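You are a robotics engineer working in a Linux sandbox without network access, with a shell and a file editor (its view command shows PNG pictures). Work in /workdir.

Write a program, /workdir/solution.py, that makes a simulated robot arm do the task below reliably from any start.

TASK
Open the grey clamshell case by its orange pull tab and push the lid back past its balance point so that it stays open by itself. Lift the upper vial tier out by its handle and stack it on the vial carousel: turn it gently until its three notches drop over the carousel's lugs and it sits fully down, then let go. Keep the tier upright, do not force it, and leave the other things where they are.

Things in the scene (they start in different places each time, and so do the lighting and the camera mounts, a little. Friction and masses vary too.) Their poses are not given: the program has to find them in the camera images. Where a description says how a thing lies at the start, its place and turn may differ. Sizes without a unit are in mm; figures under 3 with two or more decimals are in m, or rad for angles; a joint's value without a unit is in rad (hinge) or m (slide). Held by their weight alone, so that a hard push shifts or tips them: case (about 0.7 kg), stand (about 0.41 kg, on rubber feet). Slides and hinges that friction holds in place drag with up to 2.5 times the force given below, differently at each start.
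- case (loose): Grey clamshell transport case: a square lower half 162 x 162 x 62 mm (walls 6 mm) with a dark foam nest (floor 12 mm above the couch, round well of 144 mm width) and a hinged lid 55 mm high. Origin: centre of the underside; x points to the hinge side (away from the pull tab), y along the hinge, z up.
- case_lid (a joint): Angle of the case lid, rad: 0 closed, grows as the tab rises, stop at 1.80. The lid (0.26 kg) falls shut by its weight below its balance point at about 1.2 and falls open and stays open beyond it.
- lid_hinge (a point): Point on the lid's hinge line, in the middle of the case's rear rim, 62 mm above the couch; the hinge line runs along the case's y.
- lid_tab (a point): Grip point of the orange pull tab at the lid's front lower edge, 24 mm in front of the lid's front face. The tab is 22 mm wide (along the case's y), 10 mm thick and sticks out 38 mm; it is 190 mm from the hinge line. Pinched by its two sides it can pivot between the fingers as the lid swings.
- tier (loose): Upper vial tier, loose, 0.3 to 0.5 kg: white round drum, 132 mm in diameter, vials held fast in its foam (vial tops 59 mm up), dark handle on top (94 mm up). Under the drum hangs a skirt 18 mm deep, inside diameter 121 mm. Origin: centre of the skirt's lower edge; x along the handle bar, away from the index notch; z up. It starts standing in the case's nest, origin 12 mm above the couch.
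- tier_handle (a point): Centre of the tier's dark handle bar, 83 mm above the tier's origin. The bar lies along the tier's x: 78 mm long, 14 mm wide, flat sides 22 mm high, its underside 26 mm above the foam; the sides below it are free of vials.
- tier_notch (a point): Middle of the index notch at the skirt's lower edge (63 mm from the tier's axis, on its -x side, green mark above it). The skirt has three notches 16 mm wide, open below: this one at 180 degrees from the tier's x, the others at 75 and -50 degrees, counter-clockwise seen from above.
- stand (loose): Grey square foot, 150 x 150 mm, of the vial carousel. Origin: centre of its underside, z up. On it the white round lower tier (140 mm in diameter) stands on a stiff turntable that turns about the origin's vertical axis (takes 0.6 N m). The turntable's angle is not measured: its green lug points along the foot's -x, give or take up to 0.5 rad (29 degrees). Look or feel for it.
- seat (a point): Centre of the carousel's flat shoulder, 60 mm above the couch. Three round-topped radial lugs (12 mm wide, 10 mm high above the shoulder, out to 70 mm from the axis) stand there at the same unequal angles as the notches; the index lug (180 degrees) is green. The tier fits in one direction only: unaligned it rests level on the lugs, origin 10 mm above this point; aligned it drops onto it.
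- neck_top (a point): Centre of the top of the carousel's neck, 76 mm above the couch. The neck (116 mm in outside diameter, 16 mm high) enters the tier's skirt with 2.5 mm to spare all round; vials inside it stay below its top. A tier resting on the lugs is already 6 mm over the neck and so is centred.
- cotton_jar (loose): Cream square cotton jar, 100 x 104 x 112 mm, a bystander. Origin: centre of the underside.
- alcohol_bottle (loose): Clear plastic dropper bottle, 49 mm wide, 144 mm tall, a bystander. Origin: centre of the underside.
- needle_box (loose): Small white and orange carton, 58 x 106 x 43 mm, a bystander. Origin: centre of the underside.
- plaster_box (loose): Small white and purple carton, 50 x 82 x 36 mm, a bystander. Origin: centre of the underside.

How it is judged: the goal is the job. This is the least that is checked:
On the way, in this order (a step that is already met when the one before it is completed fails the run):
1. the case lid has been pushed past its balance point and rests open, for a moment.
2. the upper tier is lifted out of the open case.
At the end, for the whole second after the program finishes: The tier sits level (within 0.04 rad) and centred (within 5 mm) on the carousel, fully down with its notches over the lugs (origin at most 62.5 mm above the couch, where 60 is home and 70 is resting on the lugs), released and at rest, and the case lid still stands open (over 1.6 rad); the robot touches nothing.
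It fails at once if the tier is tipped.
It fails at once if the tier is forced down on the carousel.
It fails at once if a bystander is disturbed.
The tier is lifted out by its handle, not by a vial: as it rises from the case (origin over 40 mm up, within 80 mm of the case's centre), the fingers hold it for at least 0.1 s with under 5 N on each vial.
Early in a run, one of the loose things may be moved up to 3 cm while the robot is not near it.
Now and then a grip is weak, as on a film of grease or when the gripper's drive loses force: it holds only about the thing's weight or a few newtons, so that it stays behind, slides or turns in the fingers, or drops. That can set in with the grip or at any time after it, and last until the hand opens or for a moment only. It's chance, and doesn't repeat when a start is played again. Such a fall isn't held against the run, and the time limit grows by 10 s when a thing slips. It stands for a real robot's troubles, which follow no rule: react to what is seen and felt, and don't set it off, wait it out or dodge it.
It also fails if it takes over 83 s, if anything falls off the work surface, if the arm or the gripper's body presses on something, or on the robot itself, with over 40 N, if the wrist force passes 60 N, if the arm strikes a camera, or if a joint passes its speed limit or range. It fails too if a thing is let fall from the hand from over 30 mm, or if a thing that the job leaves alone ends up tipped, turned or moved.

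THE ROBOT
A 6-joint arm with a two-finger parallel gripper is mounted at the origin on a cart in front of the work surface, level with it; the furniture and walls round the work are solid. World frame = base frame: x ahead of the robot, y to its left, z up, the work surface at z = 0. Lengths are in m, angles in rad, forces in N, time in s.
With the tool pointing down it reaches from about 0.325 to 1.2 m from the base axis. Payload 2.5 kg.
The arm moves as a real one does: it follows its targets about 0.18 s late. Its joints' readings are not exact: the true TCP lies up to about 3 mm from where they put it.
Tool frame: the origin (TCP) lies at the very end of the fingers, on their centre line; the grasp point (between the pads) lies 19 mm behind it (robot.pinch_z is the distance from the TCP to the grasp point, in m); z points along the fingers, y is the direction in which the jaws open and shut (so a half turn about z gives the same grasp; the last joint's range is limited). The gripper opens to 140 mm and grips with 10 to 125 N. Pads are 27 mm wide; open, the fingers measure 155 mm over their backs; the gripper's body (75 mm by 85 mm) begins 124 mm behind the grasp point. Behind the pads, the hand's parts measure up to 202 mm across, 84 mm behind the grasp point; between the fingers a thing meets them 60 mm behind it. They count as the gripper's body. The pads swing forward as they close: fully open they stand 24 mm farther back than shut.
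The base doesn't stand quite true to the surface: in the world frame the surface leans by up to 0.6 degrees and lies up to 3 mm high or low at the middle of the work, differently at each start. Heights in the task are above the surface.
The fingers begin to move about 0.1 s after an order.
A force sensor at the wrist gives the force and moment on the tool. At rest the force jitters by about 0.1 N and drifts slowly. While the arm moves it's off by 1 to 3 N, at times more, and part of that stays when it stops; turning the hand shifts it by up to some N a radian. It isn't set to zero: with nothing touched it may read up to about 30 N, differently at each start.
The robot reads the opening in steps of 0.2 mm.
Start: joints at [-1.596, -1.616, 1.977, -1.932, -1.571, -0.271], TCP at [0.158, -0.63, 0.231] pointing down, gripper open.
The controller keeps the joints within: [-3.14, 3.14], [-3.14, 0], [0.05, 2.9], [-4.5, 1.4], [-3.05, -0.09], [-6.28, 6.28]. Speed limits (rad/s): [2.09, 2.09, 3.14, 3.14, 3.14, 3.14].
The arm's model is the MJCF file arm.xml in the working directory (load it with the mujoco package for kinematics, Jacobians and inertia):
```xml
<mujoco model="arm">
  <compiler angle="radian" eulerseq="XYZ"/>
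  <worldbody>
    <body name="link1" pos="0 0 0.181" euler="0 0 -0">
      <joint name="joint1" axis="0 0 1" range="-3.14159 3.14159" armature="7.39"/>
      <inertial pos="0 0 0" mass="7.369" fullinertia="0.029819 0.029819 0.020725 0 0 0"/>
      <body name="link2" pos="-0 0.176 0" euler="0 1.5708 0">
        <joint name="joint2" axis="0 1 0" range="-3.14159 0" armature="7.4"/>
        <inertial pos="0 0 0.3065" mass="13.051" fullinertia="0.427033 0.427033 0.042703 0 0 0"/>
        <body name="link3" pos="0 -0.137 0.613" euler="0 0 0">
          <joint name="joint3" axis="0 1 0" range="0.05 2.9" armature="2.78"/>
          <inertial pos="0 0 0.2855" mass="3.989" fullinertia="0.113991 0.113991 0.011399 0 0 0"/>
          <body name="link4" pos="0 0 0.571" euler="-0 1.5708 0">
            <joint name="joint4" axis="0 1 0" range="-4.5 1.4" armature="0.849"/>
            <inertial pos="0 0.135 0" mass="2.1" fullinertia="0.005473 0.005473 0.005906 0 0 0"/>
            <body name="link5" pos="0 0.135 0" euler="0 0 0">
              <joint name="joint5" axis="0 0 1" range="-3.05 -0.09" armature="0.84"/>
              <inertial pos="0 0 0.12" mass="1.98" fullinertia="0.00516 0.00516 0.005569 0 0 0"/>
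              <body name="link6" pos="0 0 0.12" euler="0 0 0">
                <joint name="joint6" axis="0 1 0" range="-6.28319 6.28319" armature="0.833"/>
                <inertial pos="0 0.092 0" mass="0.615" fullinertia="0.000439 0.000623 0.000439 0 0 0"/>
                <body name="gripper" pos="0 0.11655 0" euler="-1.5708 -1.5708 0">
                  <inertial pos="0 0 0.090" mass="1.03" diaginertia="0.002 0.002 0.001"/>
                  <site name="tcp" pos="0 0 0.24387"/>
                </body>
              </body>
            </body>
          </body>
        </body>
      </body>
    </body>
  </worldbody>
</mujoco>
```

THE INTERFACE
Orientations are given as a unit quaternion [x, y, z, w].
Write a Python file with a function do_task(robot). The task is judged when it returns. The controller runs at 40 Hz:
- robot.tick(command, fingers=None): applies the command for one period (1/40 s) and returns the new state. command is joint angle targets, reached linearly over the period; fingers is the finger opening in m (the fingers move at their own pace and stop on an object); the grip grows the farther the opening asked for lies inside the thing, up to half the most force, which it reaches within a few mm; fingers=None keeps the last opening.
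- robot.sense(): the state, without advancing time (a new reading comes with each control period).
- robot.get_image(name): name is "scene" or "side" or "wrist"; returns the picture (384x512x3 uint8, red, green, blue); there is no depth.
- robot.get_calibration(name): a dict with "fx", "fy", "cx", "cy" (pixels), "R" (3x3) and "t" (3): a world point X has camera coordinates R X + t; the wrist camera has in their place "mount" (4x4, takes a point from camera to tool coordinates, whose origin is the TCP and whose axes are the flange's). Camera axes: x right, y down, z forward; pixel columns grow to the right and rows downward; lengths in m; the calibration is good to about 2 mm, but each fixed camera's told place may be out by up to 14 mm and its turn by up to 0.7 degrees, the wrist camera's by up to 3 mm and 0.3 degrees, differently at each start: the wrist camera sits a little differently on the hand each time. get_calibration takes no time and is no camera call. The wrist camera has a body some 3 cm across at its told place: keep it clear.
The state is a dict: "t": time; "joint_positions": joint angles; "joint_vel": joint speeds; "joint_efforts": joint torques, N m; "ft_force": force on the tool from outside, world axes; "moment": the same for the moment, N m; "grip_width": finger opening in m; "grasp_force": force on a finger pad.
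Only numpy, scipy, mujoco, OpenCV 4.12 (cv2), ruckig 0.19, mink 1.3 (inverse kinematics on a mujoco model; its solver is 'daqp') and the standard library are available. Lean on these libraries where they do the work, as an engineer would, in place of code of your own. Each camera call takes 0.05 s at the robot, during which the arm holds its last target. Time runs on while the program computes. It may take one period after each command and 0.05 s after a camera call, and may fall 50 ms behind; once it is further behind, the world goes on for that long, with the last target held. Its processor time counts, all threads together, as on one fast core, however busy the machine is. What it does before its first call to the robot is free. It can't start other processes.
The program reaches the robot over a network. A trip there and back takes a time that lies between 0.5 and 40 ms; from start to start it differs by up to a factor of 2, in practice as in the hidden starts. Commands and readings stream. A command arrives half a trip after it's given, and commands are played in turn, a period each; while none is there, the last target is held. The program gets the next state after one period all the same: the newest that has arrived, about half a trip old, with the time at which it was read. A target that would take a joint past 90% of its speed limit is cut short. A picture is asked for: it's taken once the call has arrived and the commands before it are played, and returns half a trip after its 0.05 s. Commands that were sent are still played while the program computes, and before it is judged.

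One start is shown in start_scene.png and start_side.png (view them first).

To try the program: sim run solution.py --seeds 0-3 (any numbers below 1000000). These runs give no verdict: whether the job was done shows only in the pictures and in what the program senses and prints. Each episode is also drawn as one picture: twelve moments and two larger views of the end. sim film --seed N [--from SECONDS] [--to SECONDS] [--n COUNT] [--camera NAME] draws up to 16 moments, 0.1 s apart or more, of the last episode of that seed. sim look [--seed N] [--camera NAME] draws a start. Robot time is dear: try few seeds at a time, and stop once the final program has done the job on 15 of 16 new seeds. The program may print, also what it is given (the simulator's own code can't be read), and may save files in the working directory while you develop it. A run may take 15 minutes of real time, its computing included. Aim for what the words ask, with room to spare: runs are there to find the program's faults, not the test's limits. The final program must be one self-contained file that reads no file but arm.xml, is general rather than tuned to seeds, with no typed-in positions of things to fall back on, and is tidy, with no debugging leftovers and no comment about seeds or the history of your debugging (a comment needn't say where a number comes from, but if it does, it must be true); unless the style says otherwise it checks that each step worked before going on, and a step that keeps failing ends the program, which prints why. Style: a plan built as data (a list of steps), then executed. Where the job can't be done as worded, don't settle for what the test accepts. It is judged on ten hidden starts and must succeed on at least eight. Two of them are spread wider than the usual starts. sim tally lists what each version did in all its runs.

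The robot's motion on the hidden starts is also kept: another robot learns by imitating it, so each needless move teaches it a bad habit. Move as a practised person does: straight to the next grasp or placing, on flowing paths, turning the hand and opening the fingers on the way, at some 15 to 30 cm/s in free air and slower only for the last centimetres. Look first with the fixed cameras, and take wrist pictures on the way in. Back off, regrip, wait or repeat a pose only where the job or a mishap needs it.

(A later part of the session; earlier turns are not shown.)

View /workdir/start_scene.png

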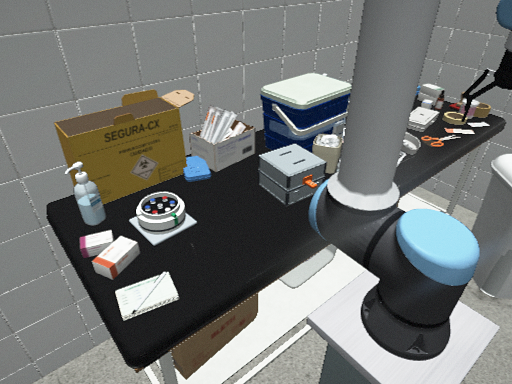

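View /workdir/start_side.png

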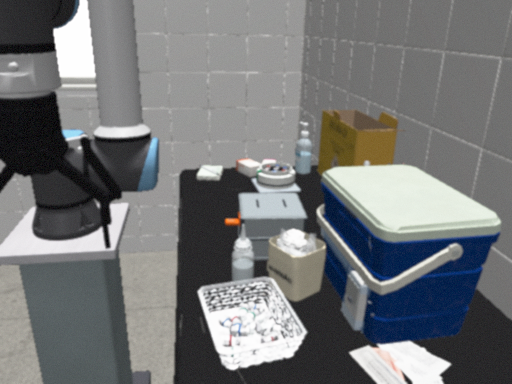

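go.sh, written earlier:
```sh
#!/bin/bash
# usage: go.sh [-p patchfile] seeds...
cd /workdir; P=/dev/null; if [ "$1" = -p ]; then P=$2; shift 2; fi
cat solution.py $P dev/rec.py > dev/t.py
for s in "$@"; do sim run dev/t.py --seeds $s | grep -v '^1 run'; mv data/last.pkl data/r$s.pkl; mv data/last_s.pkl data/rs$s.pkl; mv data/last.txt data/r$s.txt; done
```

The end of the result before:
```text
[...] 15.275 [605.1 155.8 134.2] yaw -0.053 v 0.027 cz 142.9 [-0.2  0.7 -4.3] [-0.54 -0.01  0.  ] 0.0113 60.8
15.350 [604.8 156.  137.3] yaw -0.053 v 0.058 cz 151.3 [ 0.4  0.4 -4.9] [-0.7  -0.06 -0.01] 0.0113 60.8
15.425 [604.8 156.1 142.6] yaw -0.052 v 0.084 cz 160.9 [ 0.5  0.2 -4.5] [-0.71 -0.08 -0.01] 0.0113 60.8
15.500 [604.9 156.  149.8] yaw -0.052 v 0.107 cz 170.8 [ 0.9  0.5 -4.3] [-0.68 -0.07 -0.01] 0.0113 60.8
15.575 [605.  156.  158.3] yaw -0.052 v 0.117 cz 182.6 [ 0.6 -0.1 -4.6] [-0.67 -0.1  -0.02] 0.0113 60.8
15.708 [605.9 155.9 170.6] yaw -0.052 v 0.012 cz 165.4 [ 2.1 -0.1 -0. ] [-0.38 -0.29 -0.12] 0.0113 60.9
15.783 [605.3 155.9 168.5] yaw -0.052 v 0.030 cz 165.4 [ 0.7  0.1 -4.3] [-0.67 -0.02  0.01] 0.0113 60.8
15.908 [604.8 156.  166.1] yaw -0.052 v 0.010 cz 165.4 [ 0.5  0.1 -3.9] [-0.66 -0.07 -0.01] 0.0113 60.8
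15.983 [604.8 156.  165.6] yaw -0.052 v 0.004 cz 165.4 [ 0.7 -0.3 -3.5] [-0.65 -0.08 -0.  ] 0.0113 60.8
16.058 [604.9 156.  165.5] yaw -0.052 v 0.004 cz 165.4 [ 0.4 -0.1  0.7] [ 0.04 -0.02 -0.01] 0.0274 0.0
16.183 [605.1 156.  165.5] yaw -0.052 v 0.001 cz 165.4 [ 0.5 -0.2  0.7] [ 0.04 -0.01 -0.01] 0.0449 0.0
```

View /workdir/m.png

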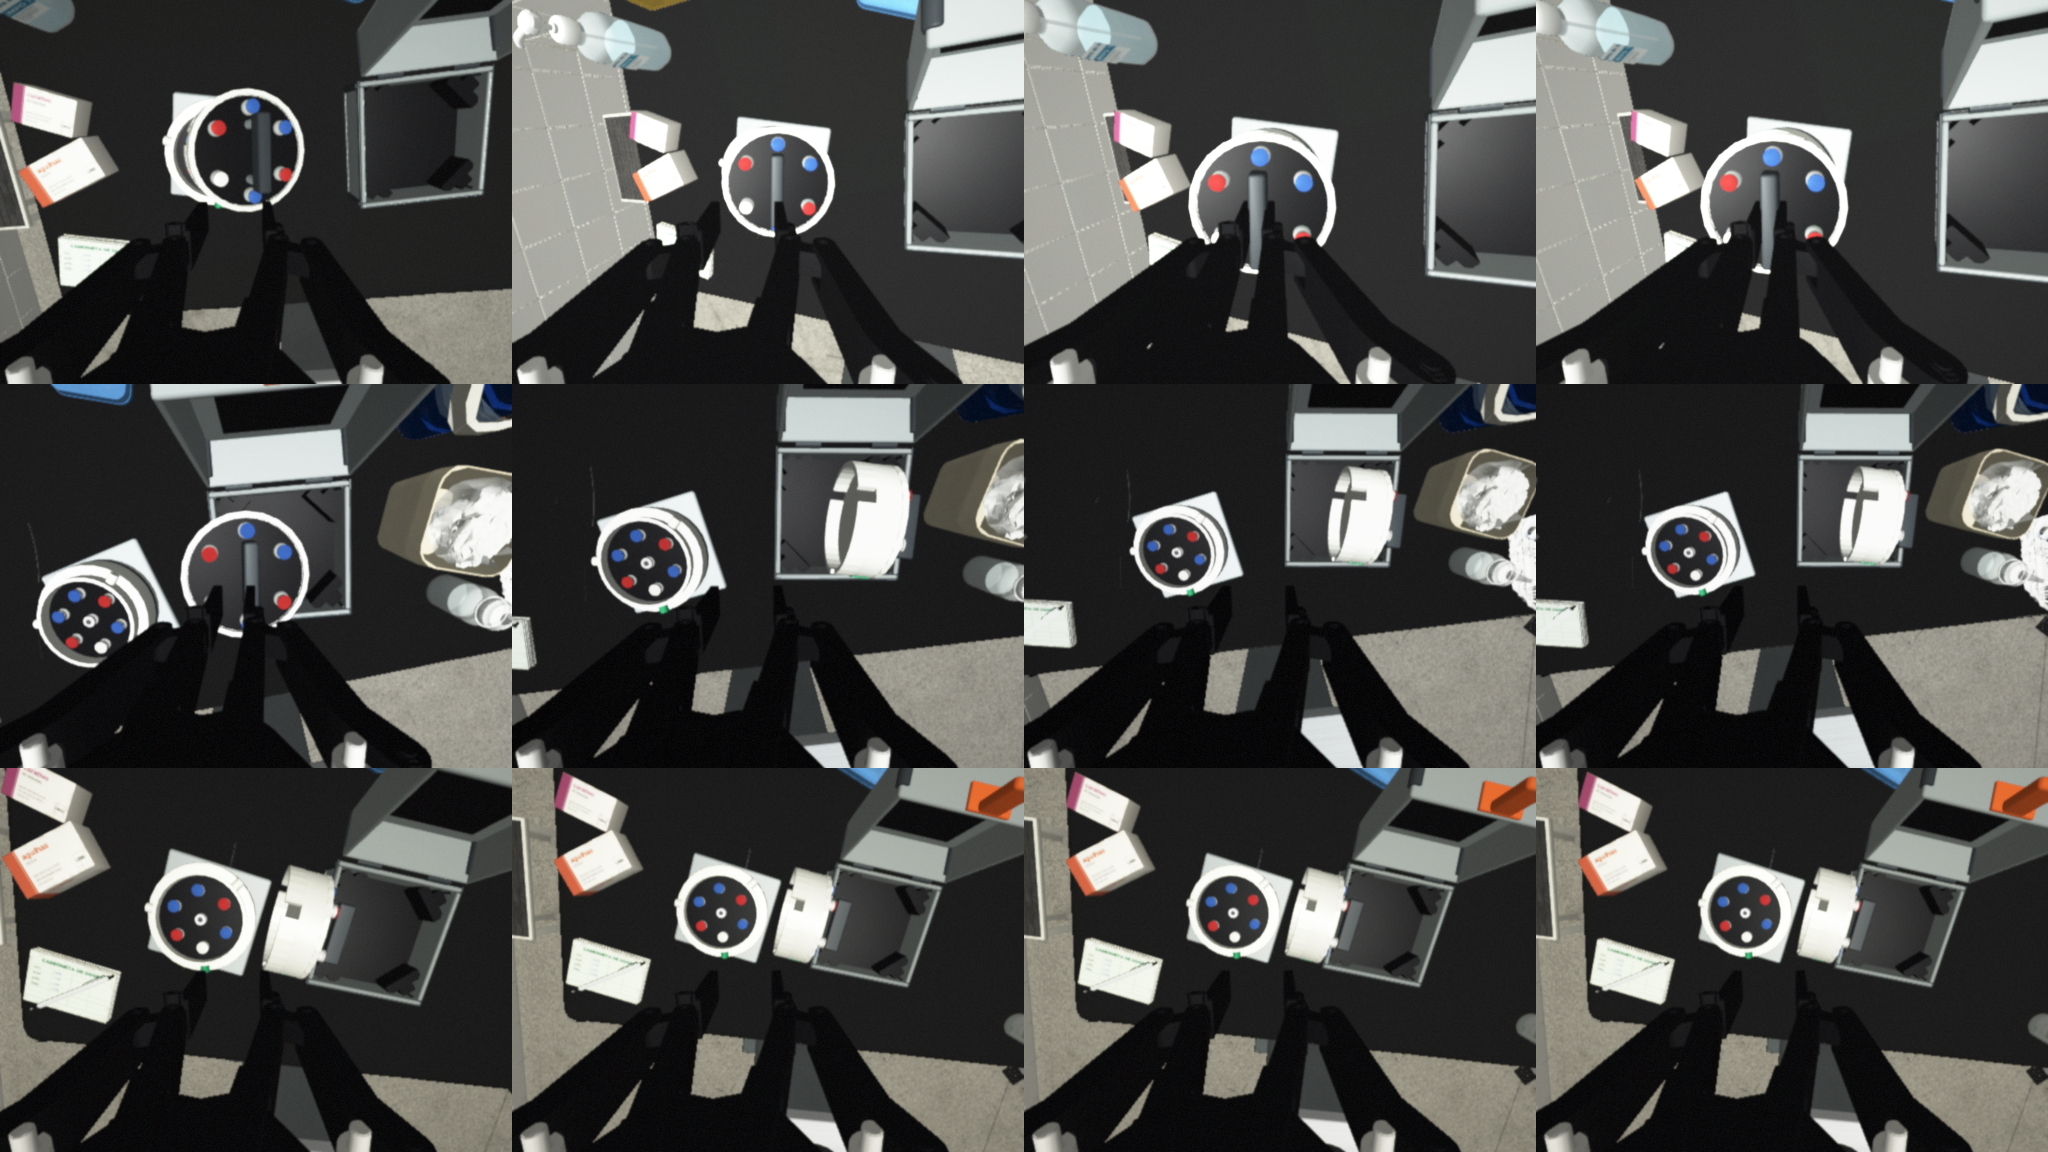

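```bash
cd /workdir; PYTHONPATH=dev python - <<'E'
from ed import Ed
def between(rep,a,b,new):
    i=rep.s.index(a);j=rep.s.index(b,i);rep.s=rep.s[:i]+new+rep.s[j:]
with Ed() as rep:
    between(rep,"    def plane(self, z):","    @property\n    def blobs",'''    def plane(self, origin):
        """Homography from the xy plane of that pose to pixels."""
        return (self.P @ frame(origin))[:, [0, 1, 3]]

''')
    rep("self.plane(near[2] + caps.points[0, 2])","self.plane(compose(near, pose(z=caps.points[0, 2])))")
    rep("np.abs(spots - complex(*near[:2]))","np.abs(spots)")
    rep("np.abs(shift - complex(*near[:2]))","np.abs(shift)")
    rep("np.angle(turn * np.exp(-1j * near[3]))","np.angle(turn)")
    rep("pose(shift[best].real, shift[best].imag, near[2], np.angle(turn[best]))","compose(near, pose(shift[best].real, shift[best].imag, yaw=np.angle(turn[best])))")
    rep("""        plan = cv2.warpPerspective(cv2.cvtColor(self.image, cv2.COLOR_RGB2GRAY), self.plane(SLOT_HEIGHT) @ grid,
                                   (round(2 * half / pitch),) * 2, flags=cv2.INTER_LINEAR | cv2.WARP_INVERSE_MAP)
""","""        grey, size = cv2.cvtColor(self.image, cv2.COLOR_RGB2GRAY), round(2 * half / pitch)
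        plan = cv2.warpPerspective(grey, self.plane(pose(z=SLOT_HEIGHT)) @ grid, (size, size),
                                   flags=cv2.INTER_LINEAR | cv2.WARP_INVERSE_MAP)
""")
    rep("HANDLE_GRIP = 0.064  # TCP above the tier's origin, with the pads centred on the bar","HANDLE_GRIP = 0.056  # TCP above the tier's origin: the bar deep in the pads, the tips clear of the foam")
    between(rep,"    if job.find_in_hand():\n        rest","    job.open_fingers(HANDLE_OPENING)\n    known.loosen(\"tier\"",'''    seen = job.find_in_hand()
    rest = known["tier"][2] - known["held"][2]  # the hand's height with the tier back down
    if arm.grip > NO_GRIP and arm.goal[2] > rest + 0.004:
        if seen and arm.goal[2] > rest + 0.01:
            arm.shift(pose(z=rest + 0.006 - arm.goal[2]), speed=0.06, accel=0.4)
            arm.run(until=job.slide_sensor())
            arm.stop_short()
        job.feel_down(rest)
''')
    rep('''    if not job.find_in_hand():
        return find_tier_again(job)''','''    job.find_in_hand()
    if arm.grip <= NO_GRIP:
        return find_tier_again(job)''')
    rep("see how the tier hangs. False if it is gone.","see how the tier hangs. True if it was seen.")
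    rep('''    if "stand" in known and job.is_seated(known["tier"]):
        return None
''','''    if "stand" in known:
        if job.is_seated(known["tier"]):
            return None
        known.loosen("stand", Tracker.SHOVED)  # the tier may have knocked it
''')
E
dev/go.sh -p dev/p_t3.py 3; sed -n '/approach neck/,$p' data/r3.txt|cut -c1-85;  dev/go.sh -p dev/p_t5.py 5; sed -n '/lift/,$p' data/r5.txt|cut -c1-85; python dev/tr.py 5 8.7 12.4 3
```

```text
seed 3: ran (24.2 s)
  peaks (forces smoothed over 0.04 s; joint_speed as a share of its limit): {'wrist_N': 11.99, 'joint_speed': 0.33}
  printed:
    inject 11.1417 [ 0.5979  0.1462  0.1606 -0.0667 -0.0063  0.0023]
    11.3 s, approach neck: the tier slid in the fingers
    16.7 s, carry tier: the wrist camera has not seen the carousel
    Done: the tier is seen 1.3 mm off centre, -0.7 mm above the seat
seed 3 drawn, picture: /workdir/pics/film_49_3.png
approach neck t=11.14
  im11 t=11.22 held  n=3 ok=1 [  0.6   0.1 -54.4   1.4   0.1  -0.3] cam [ 0.6  0.7  0
  im12 t=12.43 tier  n=5 ok=0 [599.4 166.4  35.  -77.7   0.    0. ] cam [ 0.6  0.7  0
  im13 t=13.38 tier  n=5 ok=1 [602.3 187.3  73.7 -70.8   6.  425.4] cam [ 0.6  0.6  0
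reach handle t=14.03
  im14 t=14.98 tier  n=4 ok=1 [599.2 185.9  71.  -68.2  40.7 380.1] cam [ 0.6  0.6  0
grip handle t=15.76
lift tier t=16.06
  im15 t=16.71 held  n=3 ok=1 [ -0.2  -0.3 -56.3  -1.7   0.   -0.2] cam [ 0.6  0.6  0
carry tier t=16.71
  im16 t=18.16 held  n=3 ok=1 [ -0.1   0.2 -56.6   1.2   0.1  -0.3] cam [ 0.6  0.6  0
  im16 t=18.16 stand n=5 ok=1 [600.6 206.6   1.6 -84.1  -8.2   3.7] cam [ 0.7  0.6  0
carry tier t=18.16
  im17 t=18.47 held  n=3 ok=1 [ -0.1   0.2 -56.6   1.6   0.1  -0.3] cam [ 0.8  0.6  0
  im17 t=18.47 stand n=5 ok=1 [600.6 206.6   1.6 -84.3  -8.4   3.9] cam [ 0.8  0.6  0
approach neck t=18.82
  im18 t=18.89 held  n=3 ok=1 [ -0.1   0.2 -56.6   1.7   0.2  -0.3] cam [ 0.8  0.7  0
lower tier t=19.62
  im19 t=21.77 held  n=3 ok=1 [ -0.1   0.2 -56.7   1.9   0.2  -0.4] cam [ 0.8  0.7  0
turn tier in t=21.77
let go t=21.77
  im20 t=22.90 tier  n=3 ok=1 [598.9 206.4  61.  -82.7   0.6  -0. ] cam [ 0.8  0.7  0
seed 5: ran (17.41 s)
  peaks (forces smoothed over 0.04 s; joint_speed as a share of its limit): {'wrist_N': 9.92, 'joint_speed': 0.31}
  printed:
    inject 11.3583 [ 0.5191  0.1386  0.16    0.1728 -0.0027  0.0041]
    11.5 s, approach neck: the tier slid in the fingers
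    Done: the tier is seen 1.5 mm off centre, 0.2 mm above the seat
seed 5 drawn, picture: /workdir/pics/film_50_5.png
lift tier t=9.12
  im7 t=9.88 held  n=3 ok=1 [  0.   -0.  -55.1  -0.2   0.   -0.1] cam [-0.1  0.9  0. 
carry tier t=9.88
  im8 t=10.67 held  n=3 ok=1 [  0.   -0.  -55.1  -0.    0.1  -0.1] cam [-0.1  1.   0.
  im8 t=10.67 stand n=5 ok=1 [502.4 198.1   0.3 244.3  -3.2   4.5] cam [-0.1  0.9  0.
  im9 t=10.90 held  n=3 ok=1 [ -0.1  -0.  -55.1   0.2   0.1  -0.2] cam [ 0.   0.9  0.
  im9 t=10.90 stand n=5 ok=1 [502.6 198.    0.6 244.   -3.6   4.6] cam [ 0.   0.9  0.
  im10 t=11.16 held  n=3 ok=1 [ -0.   -0.  -55.1   0.3   0.2  -0.2] cam [ 0.1  0.9  0
  im10 t=11.16 stand n=4 ok=1 [502.8 197.9   0.2 244.8  -3.    4. ] cam [-0.   1.   0
approach neck t=11.36
  im11 t=11.45 held  n=3 ok=1 [  0.1  -0.  -55.1   0.2   0.2  -0.3] cam [ 0.   1.   0
  im12 t=11.86 held  n=3 ok=1 [ -0.4   0.8 -76.    3.6   0.2  -0.2] cam [-0.2  1.1  0
lower tier t=12.86
  im13 t=14.97 held  n=3 ok=1 [ -0.4   0.8 -76.2   3.3   0.3  -0.1] cam [-0.2  1.1  0
turn tier in t=14.97
let go t=14.97
  im14 t=16.11 tier  n=3 ok=1 [501.6 198.3  60.5 241.7   0.5  -0.9] cam [-0.2  1.2 -0
8.717 [ 594.1 -134.2   74.1] yaw -0.158 v 0.064 cz 66.1 [0. 0. 0.] [0. 0. 0.] 0.0449 0.0
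8.792 [ 594.  -134.2   70.3] yaw -0.158 v 0.038 cz 66.0 [-0.6  0.3  0.4] [0.01 0.03 0.01] 0.0449 0.0
8.867 [ 594.  -134.2   68.2] yaw -0.158 v 0.019 cz 66.0 [-0.6 -0.   0.5] [-0.01  0.01  0.  ] 0.0449 0.0
8.942 [ 594.1 -134.2   67.1] yaw -0.158 v 0.011 cz 66.0 [-0.8  0.2  0.6] [-0.01  0.01  0.01] 0.0426 0.0
9.017 [ 594.1 -134.2   66.5] yaw -0.158 v 0.004 cz 66.0 [-0.9  0.1  0.5] [-0.01  0.01  0.01] 0.0247 0.0
9.092 [ 594.5 -134.3   66.6] yaw -0.158 v 0.008 cz 66.0 [ 0.2 -0.4  2.1] [ 0.01 -0.12 -0.01] 0.0124 61.1
9.167 [ 594.5 -134.4   66.5] yaw -0.158 v 0.002 cz 66.1 [-3.5  1.7 10.1] [ 0.72  0.96 -0.01] 0.0124 62.0
9.242 [ 594.5 -134.4   66.5] yaw -0.158 v 0.002 cz 66.8 [-3.1  1.4  9.3] [ 0.67  0.85 -0.01] 0.0124 62.0
9.317 [ 594.4 -134.3   66.6] yaw -0.158 v 0.005 cz 69.3 [ 0.4 -0.   0.2] [ 0.1  -0.3  -0.03] 0.0124 61.0
9.392 [ 593.9 -134.1   67.2] yaw -0.158 v 0.018 cz 74.5 [-0.8  0.5 -4.8] [ 0.07  0.04 -0.  ] 0.0124 60.7
9.467 [ 593.6 -134.    69.4] yaw -0.158 v 0.046 cz 82.5 [-0.8  0.4 -5.2] [0.01 0.   0.01] 0.0124 60.7
9.542 [ 593.6 -133.9   73.9] yaw -0.158 v 0.075 cz 93.0 [-0.7  0.  -5.4] [ 0.   -0.01  0.  ] 0.0124 60.7
9.617 [ 593.6 -134.    80.8] yaw -0.158 v 0.108 cz 105.2 [-0.4  0.1 -4.3] [ 0.03 -0.02 -0.  ] 0.0124 60.7
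9.692 [ 593.7 -134.    89.9] yaw -0.158 v 0.133 cz 118.1 [-0.3  0.2 -4.2] [ 0.02 -0.01 -0.  ] 0.0124 60.7
9.767 [ 593.9 -134.1  100.7] yaw -0.158 v 0.151 cz 130.4 [-0.2 -0.6 -3.8] [ 0.01 -0.    0.01] 0.0124 60.7
9.900 [ 594.1 -134.2  121.6] yaw -0.158 v 0.149 cz 147.2 [-0.8  0.8 -2.6] [ 0.01 -0.01 -0.  ] 0.0124 60.7
9.975 [ 594.2 -134.2  131.8] yaw -0.158 v 0.130 cz 153.7 [-0.7  0.3 -3.4] [ 0.   -0.02 -0.01] 0.0124 60.7
10.050 [ 594.1 -133.8  140.8] yaw -0.158 v 0.107 cz 157.5 [-0.8 -0.  -2.8] [-0.06 -0.03 -0.  ] 0.0124 60.7
10.125 [ 593.7 -132.4  147.9] yaw -0.156 v 0.084 cz 159.0 [-0.3 -0.3 -3.1] [-0.15 -0.06  0.  ] 0.0124 60.7
10.200 [ 592.7 -129.   152.8] yaw -0.152 v 0.083 cz 159.2 [-0.3 -0.5 -3.2] [-0.18 -0.06  0.  ] 0.0124 60.8
10.275 [ 591.  -122.7  155.7] yaw -0.144 v 0.112 cz 159.3 [-0.3 -1.5 -4.2] [-0.24 -0.08  0.  ] 0.0124 60.8
10.350 [ 588.3 -113.2  157.3] yaw -0.133 v 0.157 cz 159.3 [-0.9 -0.7 -3.5] [-0.24 -0.07  0.02] 0.0124 60.8
10.425 [ 584.8 -100.2  158.2] yaw -0.117 v 0.201 cz 159.4 [-0.6  0.  -4. ] [-0.2  -0.05  0.01] 0.0124 60.8
10.500 [580.5 -84.1 158.6] yaw -0.098 v 0.239 cz 159.5 [-0.6 -0.1 -3.8] [-0.16 -0.07  0.02] 0.0124 60.8
10.575 [575.6 -65.9 158.9] yaw -0.076 v 0.266 cz 159.5 [-0.5 -0.5 -4.3] [-0.12 -0.08  0.03] 0.0124 60.8
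10.717 [565.6 -28.9 159.2] yaw -0.031 v 0.244 cz 159.7 [-0.3 -0.5 -4.5] [-0.17 -0.03  0.07] 0.0124 60.8
10.792 [560.5 -10.4 159.3] yaw -0.009 v 0.266 cz 159.9 [-0.1 -0.1 -4.7] [-0.06 -0.04  0.07] 0.0124 60.8
10.925 [550.5  25.6 159.5] yaw 0.035 v 0.266 cz 160.1 [-1.8  2.9 -3.9] [0.5  0.08 0.08] 0.0124 60.8
11.000 [545.2  44.6 159.6] yaw 0.058 v 0.270 cz 160.4 [-0.5 -0.3 -3.7] [-0.11 -0.05  0.1 ] 0.0124 60.8
11.075 [539.7  64.6 159.7] yaw 0.082 v 0.281 cz 160.5 [ 0.1  0.7 -3.7] [-0.04 -0.04  0.1 ] 0.0124 60.8
11.208 [529.6 101.  160. ] yaw 0.127 v 0.258 cz 160.4 [-0.4 -0.8 -4.6] [-0.12 -0.02  0.12] 0.0124 60.8
11.283 [524.3 120.  160. ] yaw 0.150 v 0.265 cz 160.2 [-1.4  1.1 -5. ] [ 0.03 -0.03  0.12] 0.0124 60.8
11.358 [519.1 138.6 160. ] yaw 0.173 v 0.249 cz 160.3 [-0.5  0.8 -4.3] [ 0.12 -0.02  0.13] 0.0124 60.8
11.500 [510.8 167.8 159.9] yaw 0.209 v 0.163 cz 159.7 [-1.6  1.2 -0.3] [0.11 0.07 0.16] 0.0142 0.0
11.575 [509.7 172.4 159.8] yaw 0.215 v 0.023 cz 159.9 [-1.8  6.  -7.2] [2.25 0.42 0.12] 0.0128 28.5
11.650 [510.6 169.6 159.6] yaw 0.211 v 0.041 cz 159.9 [-0.1 -0.  -3.6] [ 0.   -0.09  0.15] 0.0107 61.1
11.725 [511.1 167.  159.6] yaw 0.208 v 0.027 cz 159.9 [-0.9 -0.4 -4. ] [-0.08 -0.04  0.15] 0.0107 61.1
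11.800 [511.4 165.4 159.5] yaw 0.206 v 0.014 cz 159.9 [-1.3 -0.6 -4.1] [-0.08 -0.02  0.17] 0.0107 61.1
11.933 [511.6 164.2 159.5] yaw 0.204 v 0.004 cz 159.9 [-0.9 -0.3 -4.1] [-0.04 -0.04  0.16] 0.0107 61.1
12.008 [511.6 164.  159.5] yaw 0.204 v 0.001 cz 159.9 [-0.9 -0.1 -4.1] [-0.04 -0.04  0.15] 0.0107 61.1
12.083 [511.5 164.3 159.5] yaw 0.204 v 0.007 cz 159.9 [-0.7 -0.2 -4.2] [-0.08 -0.06  0.15] 0.0107 61.1
12.158 [511.2 165.3 159.5] yaw 0.206 v 0.023 cz 159.9 [-0.7 -0.7 -3.9] [-0.11 -0.06  0.16] 0.0107 61.1
12.233 [510.6 167.6 159.5] yaw 0.208 v 0.041 cz 159.9 [-0.3 -0.5 -3.6] [-0.11 -0.08  0.15] 0.0107 61.1
12.308 [509.6 171.3 159.5] yaw 0.212 v 0.059 cz 159.9 [-1.  -0.2 -4.1] [-0.1  -0.05  0.17] 0.0107 61.1
12.383 [508.3 175.9 159.5] yaw 0.218 v 0.070 cz 159.9 [-0.1 -0.5 -3.7] [-0.05 -0.08  0.15] 0.0107 61.1
```

```bash
cd /workdir; PYTHONPATH=dev python - <<'E'
from ed import Ed
def between(rep,a,b,new):
    i=rep.s.index(a);j=rep.s.index(b,i);rep.s=rep.s[:i]+new+rep.s[j:]
with Ed() as rep:
    rep("        for _ in range(3):\n            p = x[used]","        for _ in range(8):\n            p = x[used]")
    rep("0.0713]","0.0718]")
    rep("""        return self.path(self.profile.at_time(self.profile.duration - self.left)[0][0] / self.length)
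""","""        return self.path(self.profile.at_time(self.profile.duration - self.left)[0][0] / self.length)

    def flatten(self):
        path = self.path
        self.path, self.total = lambda s: path(s) * NO_HEIGHT, self.total * NO_HEIGHT
""")
    rep("* [1, 1, 0, 1, 1, 1], accel","* NO_HEIGHT, accel")
    rep("LEVEL = np.array([1, 1, 1, 1, 0, 0])  # masks a pose's tilt\n","")
    rep.s=rep.s.replace("* LEVEL","* NO_TILT")
    rep("def pose(x=0.0","NO_HEIGHT, NO_TILT = np.array([1, 1, 0, 1, 1, 1]), np.array([1, 1, 1, 1, 0, 0])  # masks for a pose\n\n\ndef pose(x=0.0")
    rep("    def tick(self):",'''    def level_off(self):
        """Stop sinking at once, a little higher up, while the level part of the move goes on."""
        height = self.hand[2] + np.clip(0.6 * (self.hand[2] - self.command[2]), 0, 0.006)
        for stroke in self.strokes:
            stroke.flatten()
        self.base[2] = height

    def tick(self):''')
    rep("""    arm.stop_short()
    job.find_in_hand()
    if arm.grip <= NO_GRIP:""","""    arm.level_off()
    arm.run()
    job.find_in_hand()
    if arm.grip <= NO_GRIP:""")
    rep("""    for distance in (0.15, 0.075):
        if job.distance_left() > distance:
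            arm.run(until=lambda: job.distance_left() < distance)
            job.see("case", "stand")
            arm.aim(job.hand_at_tab(0.0))
    if not known.sightings["case"]:
        arm.run()
        require("case" in job.see("case")[1], "the wrist camera does not see the shut lid")
""","""    arm.run(until=lambda: job.distance_left() < 0.075)
    if "case" not in job.see("case", "stand")[1]:
        arm.run()
        require("case" in job.see("case")[1], "the wrist camera does not see the shut lid")
    arm.aim(job.hand_at_tab(0.0))
""")
    rep('''on the way."""
    arm, known = job.arm, job.known
    arm.fingers = TAB_OPENING''','''on the way."""
    arm = job.arm
    arm.fingers = TAB_OPENING''')
E
sed -n '250,900p' solution.py; awk 'length>120' solution.py
```

```text
    GRIPPED = np.array([0.003, 0.0005, 0.003, 0.005, 0.001, 0.001])
    SLIPPED = np.array([0.008, 0.0003, 0.015, 0.003, 0.0, 0.0])
    CAGED = np.array([0.002, 0.001, 0.008, 0.05, 0.0, 0.0])

    def __init__(self):
        n = len(self.CAMERA_SPREAD)
        self.index = {name: n + 6 * i + np.arange(6) for i, name in enumerate(self.THINGS)}
        self.x = np.zeros(n + 6 * len(self.THINGS))
        self.cov = np.diag(np.r_[self.CAMERA_SPREAD ** 2, np.zeros(len(self.x) - n)])
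        self.sightings = {}  # for each thing with a known place: wrist pictures since it was set

    def __contains__(self, name):
        return name in self.sightings

    def __getitem__(self, name):
        return self.x[self.index[name]]

    def set(self, name, value, spread):
        i = self.index[name]
        self.x[i], self.cov[i, :], self.cov[:, i] = value, 0, 0
        self.cov[i, i] = spread ** 2
        self.sightings[name] = 0

    def loosen(self, name, spread):
        i = self.index[name]
        self.cov[i, i] += spread ** 2
        self.sightings[name] = 0

    def update(self, name, view, sighting):
        """Take in a wrist sighting, if need be as one of a thing that has moved. True if it fitted."""
        if sighting is None:
            return False
        if name not in self:
            self.set(name, sighting.rough, self.STANDING)
        i = self.index[name]
        for moved in (np.zeros(6), self.SLIPPED if name == "held" else self.SHOVED):
            cov = self.cov.copy()
            cov[i, i] += moved ** 2
            if self._correct(name, view, sighting, cov):
                self.sightings[name] += 1
                return True
        return False

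    def _correct(self, name, view, sighting, cov):
        n = len(self.CAMERA_SPREAD)
        used = np.r_[np.arange(n), self.index[name]]

        def pixels(p):
            camera = view.mount @ frame(p[:6])
            if name != "held":
                camera = frame(view.hand + p[6] * view.velocity) @ camera
            return project(view.K @ (np.linalg.inv(camera) @ frame(p[n:]))[:3], sighting.points).ravel()

        prior, x = self.x.copy(), self.x.copy()
        if name != "held" and abs(difference(sighting.rough, self[name])[3]) > 0.3:
            prior[used[n + 3]] = x[used[n + 3]] = sighting.rough[3]
        for _ in range(8):
            p = x[used]
            predicted = pixels(p)
            H = np.zeros((len(predicted), len(x)))
            H[:, used] = np.array([pixels(p + d) - predicted for d in 1e-6 * np.eye(len(p))]).T / 1e-6
            jitter = H[:, :n] * self.PICTURE_SPREAD * (name != "held")
            S = H @ cov @ H.T + jitter @ jitter.T + self.PIXEL_SPREAD ** 2 * np.eye(len(predicted))
            gain = np.linalg.solve(S, H @ cov).T
            surprise = sighting.pixels.ravel() - predicted + H @ (x - prior)
            x = prior + gain @ surprise
            if np.abs(x[used] - p).max() < 0.005:
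                break
        if surprise @ np.linalg.solve(S, surprise) > 12 + 2 * len(surprise):
            return False
        self.x, self.cov = x, cov - gain @ S @ gain.T
        return True


# ------------------------------------------------------------------------------------ motion

class Stroke:
    """A displacement path(s), s from 0 to 1, played from rest to rest with limited jerk."""

    def __init__(self, path, speed, accel):
        steps = np.diff([path(s) for s in np.linspace(0, 1, 11)], axis=0)
        length = max(np.linalg.norm(steps[:, :3], axis=1).sum(), 0.2 * np.abs(steps[:, 3:]).sum(), 1e-5)
        limits = ruckig.InputParameter(1)
        limits.target_position = [length]
        limits.max_velocity, limits.max_acceleration, limits.max_jerk = [speed], [accel], [5 * accel]
        self.profile = ruckig.Trajectory(1)
        ruckig.Ruckig(1).calculate(limits, self.profile)
        self.path, self.length, self.total, self.left = path, length, path(1.0), self.profile.duration

    def so_far(self):
        return self.path(self.profile.at_time(self.profile.duration - self.left)[0][0] / self.length)

    def flatten(self):
        path = self.path
        self.path, self.total = lambda s: path(s) * NO_HEIGHT, self.total * NO_HEIGHT


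class Arm:
    """Moves the hand by a sum of overlapping strokes, so that moves and corrections blend."""

    def __init__(self, robot):
        model = mujoco.MjModel.from_xml_path("arm.xml")
        self.planned, self.measured = mink.Configuration(model), mink.Configuration(model)
        self.task = mink.FrameTask("tcp", "site", position_cost=1.0, orientation_cost=1.0)
        self.robot, self.state = robot, robot.sense()
        self.planned.update(self.state["joint_positions"])
        self.base = self.hand  # the commanded pose, less the strokes under way
        self.strokes, self.fingers, self.overdue = [], None, 0.0
        self.guard = None  # called after each period; raises StepFailed to break a move off

    @property
    def hand(self):
        self.measured.update(self.state["joint_positions"])
        return pose_of(self.measured.get_transform_frame_to_world("tcp", "site").as_matrix() @ FLIP)

    @property
    def grip(self):
        return self.state["grasp_force"]

    @property
    def wrench(self):
        return np.r_[self.state["ft_force"], self.state["moment"]]

    @property
    def command(self):
        return self.base + sum(s.so_far() for s in self.strokes)

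    @property
    def goal(self):
        return self.base + sum(s.total for s in self.strokes)

    @property
    def time_left(self):
        return max((s.left for s in self.strokes), default=0.0)

    def follow(self, path, speed=FREE_SPEED, accel=0.7):
        self.strokes.append(Stroke(path, speed, accel))

    def shift(self, step, speed=FREE_SPEED, accel=0.7):
        self.follow(lambda s: s * step, speed, accel)

    def glide(self, goal, speed=FREE_SPEED, accel=0.7):
        self.shift(difference(goal, self.goal), speed, accel)

    def aim(self, goal):
        """Bend the move under way gently toward a better known level place and turn."""
        self.shift(difference(goal, self.goal) * NO_HEIGHT, accel=0.4)

    def stop(self):
        self.base, self.strokes = self.command, []

    def stop_short(self):
        """Stop where the hand is now: a brief order the other way brakes the lagging arm."""
        lag = difference(self.command, self.hand)
        here, guard = self.command - lag, self.guard
        self.base, self.strokes, self.guard = here - np.clip(0.6 * lag, -0.006, 0.006), [], None
        self.pause(2 * DT)
        self.base, self.guard = here, guard

    def level_off(self):
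        """Stop sinking at once, a little higher up, while the level part of the move goes on."""
        height = self.hand[2] + np.clip(0.6 * (self.hand[2] - self.command[2]), 0, 0.006)
        for stroke in self.strokes:
            stroke.flatten()
        self.base[2] = height

    def tick(self):
        for stroke in self.strokes:
            stroke.left -= DT + self.overdue
        self.overdue = 0.0
        self.base = self.base + sum(s.total for s in self.strokes if s.left <= 0)
        self.strokes = [s for s in self.strokes if s.left > 0]
        self.task.set_target(mink.SE3.from_matrix(frame(self.command) @ FLIP))
        for _ in range(2):
            self.planned.integrate_inplace(mink.solve_ik(self.planned, [self.task], 1.0, "daqp", 1e-9), 1.0)
        self.state = self.robot.tick(self.planned.q, self.fingers)
        if self.guard:
            self.guard()

    def run(self, until=lambda: False, early=0.0):
        """Play the strokes until the condition holds, or until `early` seconds of them are left."""
        while self.time_left > early and not until():
            self.tick()

    def wait(self, condition, seconds):
        """Go on for at most that long; True as soon as the condition holds."""
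        for _ in range(round(seconds / DT)):
            if condition():
                return True
            self.tick()
        return condition()

    def pause(self, seconds):
        self.wait(lambda: False, seconds)

    def arrive(self, within=0.001):
        self.run()
        self.wait(lambda: np.linalg.norm((self.hand - self.base)[:3]) < within, 0.5)

    def look(self, camera="wrist"):
        cal = self.robot.get_calibration(camera)
        K = np.array([[cal["fx"], 0, cal["cx"]], [0, cal["fy"], cal["cy"]], [0, 0, 1]])
        if self.strokes:  # make up for the pause of the call, half before it and half after
            self.overdue = CAMERA_TIME / 2
            self.tick()
            self.overdue = CAMERA_TIME / 2
        before, start = self.hand, self.state["t"]
        image = self.robot.get_image(camera)
        self.state = self.robot.sense()
        if camera != "wrist":
            return View(image, K, np.c_[cal["R"], cal["t"]])
        elapsed = max(self.state["t"] - start, CAMERA_TIME)
        age = CAMERA_TIME + 0.003 + 0.35 * min(elapsed - CAMERA_TIME, 0.02)  # of the picture
        velocity = difference(self.hand, before) / elapsed
        hand, mount = self.hand - age * velocity, FLIP @ cal["mount"]
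        return View(image, K, np.linalg.inv(frame(hand) @ mount), hand, velocity, mount)


# --------------------------------------------------------------------------------------- job

class Job:
    """What the steps share: the arm, what is known of the things, and ways to look at them."""

    REACH_CENTRE, REACH_RADIUS = pose(x=0.6), 0.5  # the part of the couch that is searched

    def __init__(self, robot):
        self.arm, self.known = Arm(robot), Tracker()

    def search_area(self, name):
        return (self.known[name], 0.09) if name in self.known else (self.REACH_CENTRE, self.REACH_RADIUS)

    def see(self, *names):
        """Take a wrist picture and update these things from it. Returns the picture and those seen."""
        view, seen = self.arm.look(), set()
        for name in names:
            if name == "case":
                sighting = view.find_shut_lid(*self.search_area(name))
            elif name == "stand":
                sighting = view.find_caps(STAND_CAPS, *self.search_area(name))
            elif name == "tier":
                sighting = view.find_caps(TIER_CAPS, self.known[name], 0.05, 0.006)
            else:
                sighting = view.find_caps(TIER_CAPS, compose(view.hand, self.known[name]), 0.03, 0.006)
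            if self.known.update(name, view, sighting):
                seen.add(name)
        return view, seen

    def distance_left(self):
        return np.linalg.norm((self.arm.goal - self.arm.command)[:2])

    def tab(self, lid_angle):
        """Where the tab is gripped, in the world, with the lid at that angle."""
        return transform(frame(self.known["case"]), transform(frame(pose(*HINGE, pitch=lid_angle)), TAB_GRIP))

    def hand_at_tab(self, lid_angle):
        return pose(*self.tab(lid_angle) - [0, 0, TAB_BITE], self.known["case"][3])

    def hand_at_handle(self, above=0.0):
        return compose(self.known["tier"], pose(z=HANDLE_GRIP + above))

    def hand_at_seat(self, above=0.0):
        """The hand's pose that puts the held tier that far above the seat, notches over lugs."""
        return compose(compose(self.known["stand"], pose(z=SEAT + above)), inverse(self.known["held"]))

    def held_tier(self):
        return compose(self.arm.hand, self.known["held"])

    def from_seat(self, tier):
        return compose(inverse(compose(self.known["stand"], pose(z=SEAT))), tier)

    def is_seated(self, tier):
        offset = self.from_seat(tier)
        return np.hypot(*offset[:2]) < 0.006 and abs(offset[2]) < SEATED

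    def lid_stands_open(self, view):
        return view.shows_orange(self.tab(LID_STOP), 0.018)

    def guard_grip(self, clamp, what):
        """From now on, break off when the fingers close on nothing."""
        arm = self.arm
        arm.guard = lambda: require(arm.grip > NO_GRIP or arm.state["grip_width"] > clamp + 0.002,
                                    f"the {what} slipped out")

    def slide_sensor(self):
        """A test for the tier having slid since now: that shows as a change of the force on the pads."""
        arm, forces = self.arm, [self.arm.grip]

        def sliding():
            forces.append(arm.grip)
            return min(forces) <= 0.92 * max(forces)
        return sliding

    def guard_slide(self):
        """From now on, break off when the tier slides in the fingers."""
        sliding = self.slide_sensor()
        self.arm.guard = lambda: require(not sliding(), "the tier slid in the fingers")

    def find_in_hand(self):
        """After a slide: wait until the grip is steady and see how the tier hangs. True if it was seen."""
        arm = self.arm
        for _ in range(4):
            if not arm.wait(self.slide_sensor(), 0.15) or arm.grip <= NO_GRIP:
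                break
            arm.pause(0.1)
        self.known.loosen("held", Tracker.SLIPPED)
        return arm.grip > NO_GRIP and "held" in self.see("held")[1]

    def guard_bumps(self):
        """From now on, break off when the hand runs into something."""
        arm, free = self.arm, self.arm.wrench[:3]

        def guard():
            if np.linalg.norm(arm.wrench[:3] - free) > BUMP:
                arm.stop_short()
                raise StepFailed("the hand ran into something")
        arm.guard = guard

    def open_fingers(self, opening):
        arm = self.arm
        arm.guard, arm.fingers = None, opening
        require(arm.wait(lambda: arm.state["grip_width"] > opening - 0.016, 1.0), "the fingers did not open")

    def close_in(self, name, target, heights):
        """Go down to the pose target(), correcting it from a picture of the thing at each height."""
        arm = self.arm
        self.guard_bumps()

        def steer():
            miss = difference(target(), arm.goal)
            if np.linalg.norm(miss[:2]) > 0.012 or np.abs(miss[3:]).max() > 0.4:  # too much to mend on the way
                arm.stop()
                arm.aim(target())
                arm.run(early=0.3)
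            arm.glide(target(), APPROACH_SPEED, 0.45)

        steer()
        for height in heights:
            if arm.command[2] - arm.goal[2] > height or not self.known.sightings[name]:
                arm.run(until=lambda: arm.command[2] - arm.goal[2] < height)
                self.see(name, "stand")
                steer()
        require(self.known.sightings[name], f"the wrist camera does not see the {name}")
        arm.arrive(within=0.004)
        arm.guard = None

    def feel_down(self, expected):
        """Lower slowly toward the hand height expected until something bears the tier.

        Returns the force and moment of that contact.
        """
        arm, readings = self.arm, [self.arm.wrench]

        def contact():
            return arm.wrench - np.median(readings[-16:-4] or readings, axis=0)

        def touched():
            readings.append(arm.wrench)
            return contact()[2] > TOUCH

        while not touched() and arm.command[2] > expected - 0.006:
            arm.base[2] -= DT * (FEEL_SPEED if arm.command[2] > expected + 0.002 else LANDING_SPEED)
            arm.tick()
        arm.stop_short()
        return contact()


# ------------------------------------------------------------------------------------- steps

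def find_with_fixed_cameras(job):
    area = job.REACH_CENTRE, job.REACH_RADIUS
    for camera in ("scene", "side"):
        if "case" not in job.known or "stand" not in job.known:
            view = job.arm.look(camera)
            found = {"case": view.find_shut_lid(*area), "stand": view.find_caps(STAND_CAPS, *area, 0.007)}
            for name, sighting in found.items():
                if sighting and name not in job.known:
                    job.known.set(name, sighting.rough, Tracker.STANDING)


def survey(job):
    """Find the case, and if possible the carousel, roughly."""
    find_with_fixed_cameras(job)
    require("case" in job.known, "the case is not in view")


def way_round_base(start, end):
    """A path from start to end, bowed outward if the straight one passes close to the robot's base."""
    middle = (start[:2] + end[:2]) / 2
    bow = pose(*middle * max(0.42 / np.linalg.norm(middle) - 1, 0))
    return lambda s: s * difference(end, start) + 4 * s * (1 - s) * bow


def reach_tab(job):
    """Sweep over to the tab and down round it, correcting from wrist pictures on the way."""
    arm = job.arm
    arm.fingers = TAB_OPENING
    above = job.hand_at_tab(0.0)
    above[2] = np.clip(arm.goal[2], above[2] + 0.08, above[2] + 0.15)
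    arm.follow(way_round_base(arm.goal, above))
    arm.run(until=lambda: job.distance_left() < 0.075)
    if "case" not in job.see("case", "stand")[1]:
        arm.run()
        require("case" in job.see("case")[1], "the wrist camera does not see the shut lid")
    arm.aim(job.hand_at_tab(0.0))
    job.close_in("case", lambda: job.hand_at_tab(0.0), heights=(0.095,))


def pinch_tab(job):
    arm = job.arm
    arm.fingers = TAB_PINCH
    arm.wait(lambda: arm.state["grip_width"] < TAB_PINCH + 0.002, 0.7)
    require(arm.state["grip_width"] < TAB_PINCH + 0.004, "the fingers closed on something other than the tab")
    require(arm.wait(lambda: arm.grip > NO_GRIP, 0.2), "there is no tab between the fingers")


def swing_lid(job):
    """Lead the tab round the hinge almost to the stop, and let the lid settle there."""
    arm = job.arm
    job.guard_grip(TAB_PINCH, "tab")
    arc = CubicSpline(np.linspace(0, 1, 12), [job.hand_at_tab(a) for a in np.linspace(0, LID_RELEASE, 12)])
    arm.follow(lambda s: arc(s) - arc(0), LID_SPEED, 0.5)
    arm.arrive(within=0.008)
    job.open_fingers(HANDLE_OPENING)


def leave_lid(job):
    """Draw back over the case, checking that the lid stays open."""
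    arm, known = job.arm, job.known
    if "stand" in known:
        known.loosen("stand", Tracker.SHOVED)
    nest = compose(known["case"], pose(z=NEST_FLOOR))
    known.set("tier", nest, Tracker.STANDING)
    arm.fingers = HANDLE_OPENING
    arm.glide(pose(*nest[:2], arm.goal[2], nest[3]))
    arm.run(until=lambda: job.distance_left() < 0.045)
    require(job.lid_stands_open(job.see("stand")[0]), "the lid is not open")


def reach_handle(job):
    """Come down round the handle bar, correcting from wrist pictures on the way."""
    job.close_in("tier", job.hand_at_handle, heights=(0.135, 0.085))


def grip_handle(job):
    arm = job.arm
    arm.fingers = HANDLE_CLAMP
    firm = arm.wait(lambda: arm.grip > FIRM_GRIP and arm.state["grip_width"] < HANDLE_WIDTH, 0.6)
    arm.pause(2 * DT)
    job.known.set("held", pose(z=-HANDLE_GRIP), Tracker.GRIPPED)
    require(firm, "the fingers have no firm hold of the handle")


def lift_tier(job):
    """Lift straight up, and see that the tier has come along before it goes anywhere else."""
    arm, known = job.arm, job.known
    job.guard_slide()
    tier = known["tier"]
    rise = max(known["case"][2] + CARRY_HEIGHT - tier[2], 0.035) + TIER_RADIUS * np.hypot(*tier[4:])
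    arm.shift(pose(z=rise), APPROACH_SPEED, 0.5)
    arm.run(until=lambda: arm.goal[2] - arm.command[2] < 0.3 * rise)
    require("held" in job.see("held", "stand")[1], "the tier is not seen in the hand")
    require(known["held"][2] > -HANDLE_GRIP - 0.006, "the tier hangs too low in the fingers")


def way_round_lid(job, start, end):
    """A level path from start to end, bowed as much as keeps the tier clear of the open lid."""
    case = frame(job.known["case"])
    step, away = difference(end, start), pose(*-case[:2, 0])
    for bow in np.arange(0, 0.1, 0.01):
        def path(s):
            return s * step + 4 * s * (1 - s) * bow * away
        points = transform(np.linalg.inv(case), (start + path(np.linspace(0, 1, 21)[:, None]))[:, :3])[:, :2]
        gaps = np.linalg.norm(points - np.clip(points, OPEN_LID_LOW, OPEN_LID_HIGH), axis=1)
        if gaps.min() >= min(TIER_RADIUS + 0.018, gaps[0] - 0.002, gaps[-1] - 0.002):
            break
    return path


def carry_tier(job):
    """Carry the tier over the carousel, turning its notches to the lugs."""
    arm, known = job.arm, job.known
    job.guard_grip(HANDLE_CLAMP, "tier")
    require("stand" in known, "the carousel has not been found")
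    arm.follow(way_round_lid(job, arm.goal, job.hand_at_seat(CARRY_HEIGHT - SEAT)))
    for distance in (0.23, 0.16, 0.09):
        if job.distance_left() > distance:
            arm.run(until=lambda: job.distance_left() < distance)
            job.see("held", "stand")
            arm.glide(job.hand_at_seat(CARRY_HEIGHT - SEAT), accel=0.4)
    require(known.sightings["stand"], "the wrist camera has not seen the carousel")
    arm.run(until=lambda: job.distance_left() < 0.02)


def approach_neck(job):
    """See once more how the tier hangs, and bring its skirt down to just above the neck."""
    job.guard_slide()
    require("held" in job.see("held")[1], "the tier is not seen in the hand")
    job.arm.glide(job.hand_at_seat(NECK_HEIGHT + 0.004), speed=0.07, accel=0.4)
    job.arm.run()


def lower_tier(job):
    """Lower the tier over the neck by feel. If its skirt lands on the neck, move it toward that spot."""
    arm = job.arm
    job.guard_grip(HANDLE_CLAMP, "tier")
    for _ in range(3):
        contact = job.feel_down(job.hand_at_seat()[2])
        job.see("held")
        if job.from_seat(job.held_tier())[2] < (LUG_HEIGHT + NECK_HEIGHT) / 2:
            return
        (fx, fy, _), (mx, my, _) = contact[:3], contact[3:]
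        drop = SENSOR_HEIGHT + HANDLE_GRIP
        toward = np.array([-my - drop * fx, mx - drop * fy])
        arm.shift(pose(z=0.002), accel=0.2)
        arm.run(early=0.15)
        arm.shift(pose(*0.0025 * toward / np.linalg.norm(toward)), accel=0.2)
        arm.arrive()
    raise StepFailed("the tier does not go over the neck")


def turn_tier_in(job):
    """If the tier rests on the lugs, ease the grip and turn it to and fro until it drops."""
    arm, known = job.arm, job.known
    if job.from_seat(job.held_tier())[2] < SEATED:
        return

    def dropped():
        known.loosen("held", Tracker.CAGED)
        return "held" in job.see("held")[1] and job.from_seat(job.held_tier())[2] < SEATED

    arm.guard, arm.fingers = None, HANDLE_CAGE
    arm.pause(0.25)
    middle, free = arm.goal, arm.wrench[5]
    for turn in (0.18, -0.18, 0.5, -0.5):
        arm.glide(middle + pose(yaw=turn), speed=0.04, accel=0.2)
        while arm.strokes:
            if dropped():
                arm.stop_short()
                return
            if arm.wait(lambda: np.sign(turn) * (free - arm.wrench[5]) > LUG_TORQUE, 0.1):
                arm.stop_short()
    raise StepFailed("the notches do not drop over the lugs")


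def let_go(job):
    """Release, rise clear, and see that the tier sits on the carousel."""
    arm, known = job.arm, job.known
    known.set("tier", job.held_tier() * NO_TILT, Tracker.STANDING)
    job.open_fingers(HANDLE_OPENING)
    arm.shift(pose(z=0.07))
    arm.run()
    require("tier" in job.see("tier")[1], "the tier is not seen on the carousel")
    require(job.is_seated(known["tier"]), "the tier does not sit fully down")


# -------------------------------------------------------------------------------- recoveries

def clear_the_view(job):
    """The arm may be hiding the case: swing it toward the middle of the couch."""
    arm = job.arm
    vantage = job.REACH_CENTRE + pose(-0.15, 0.0, 0.28)
    arm.follow(way_round_base(arm.goal, arm.goal + 0.7 * difference(vantage, arm.goal)))
    arm.run()
    job.see("case", "stand")
    return "survey"


def look_at_lid(job):
    """Let go of the tab and see which way the lid has fallen."""
    arm, known = job.arm, job.known
    arm.stop()
    job.open_fingers(TAB_OPENING)
    known.loosen("case", Tracker.SHOVED)
    if arm.hand[2] < job.hand_at_tab(LID_SURELY_FALLS)[2]:
        return "reach tab"
    arm.glide(compose(known["case"], pose(x=-0.03, z=0.245)))
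    arm.run()
    for _ in range(6):
        view, seen = job.see("case")
        if seen:
            return "reach tab"
        if job.lid_stands_open(view):
            return "leave lid"
        arm.pause(0.25)
    del known.sightings["case"]
    return "survey"


def find_tier_again(job):
    """Open the hand, rise to a clear view and find the tier where it has come to rest."""
    arm, known = job.arm, job.known
    arm.stop()
    job.open_fingers(HANDLE_OPENING)
    guess = pose(*arm.hand[:2], 0.035, arm.hand[3])
    for height in (0.2, 0.27):
        arm.glide(compose(pose(*guess[:2], 0.0, guess[3]), pose(x=-0.04, z=height)))
        arm.arrive(within=0.005)
        view = arm.look()
        sighting = view.find_caps(TIER_CAPS, guess, 0.2, 0.007)
        if sighting:
            known.set("tier", sighting.rough, Tracker.FALLEN)
            if known.update("tier", view, sighting):
                break
    else:
        raise StepFailed("the tier is nowhere to be seen standing")
    if np.hypot(*known["tier"][4:]) < 0.08:  # too little to tell from level
        known.set("tier", known["tier"] * NO_TILT, Tracker.STANDING + pose(z=0.004))
        known.update("tier", view, sighting)
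    if "stand" in known:
        if job.is_seated(known["tier"]):
            return None
        known.loosen("stand", Tracker.SHOVED)  # the tier may have knocked it
    arm.glide(job.hand_at_handle(above=0.1))
    arm.run(early=0.3)
    return "reach handle"


def set_down_and_regrip(job):
    """Put the tier back where it was taken from, if it has come along, and open for a new grip."""
    arm, known = job.arm, job.known
    arm.stop_short()
    seen = job.find_in_hand()
    rest = known["tier"][2] - known["held"][2]  # the hand's height with the tier back down
    if arm.grip > NO_GRIP and arm.goal[2] > rest + 0.004:
        if seen and arm.goal[2] > rest + 0.01:
            arm.shift(pose(z=rest + 0.006 - arm.goal[2]), speed=0.06, accel=0.4)
            arm.run(until=job.slide_sensor())
            arm.stop_short()
        job.feel_down(rest)
    job.open_fingers(HANDLE_OPENING)
    known.loosen("tier", Tracker.SHOVED)
    if "tier" not in job.see("tier")[1]:
        return find_tier_again(job)
    return "reach handle"


def steady_tier(job):
    """The tier slid on the way down to the neck: stop sinking, see how it hangs and centre it."""
    arm = job.arm
    arm.level_off()
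    arm.run()
    job.find_in_hand()
    if arm.grip <= NO_GRIP:
        return find_tier_again(job)
    clear = job.hand_at_seat(NECK_HEIGHT + 0.003)
    if np.linalg.norm((clear - arm.goal)[:2]) > 0.002:
        arm.shift(pose(z=max(clear[2] - arm.goal[2], 0)), accel=0.2)
        arm.run(early=0.1)
        arm.aim(clear)
        arm.arrive()
    return "lower tier"
```

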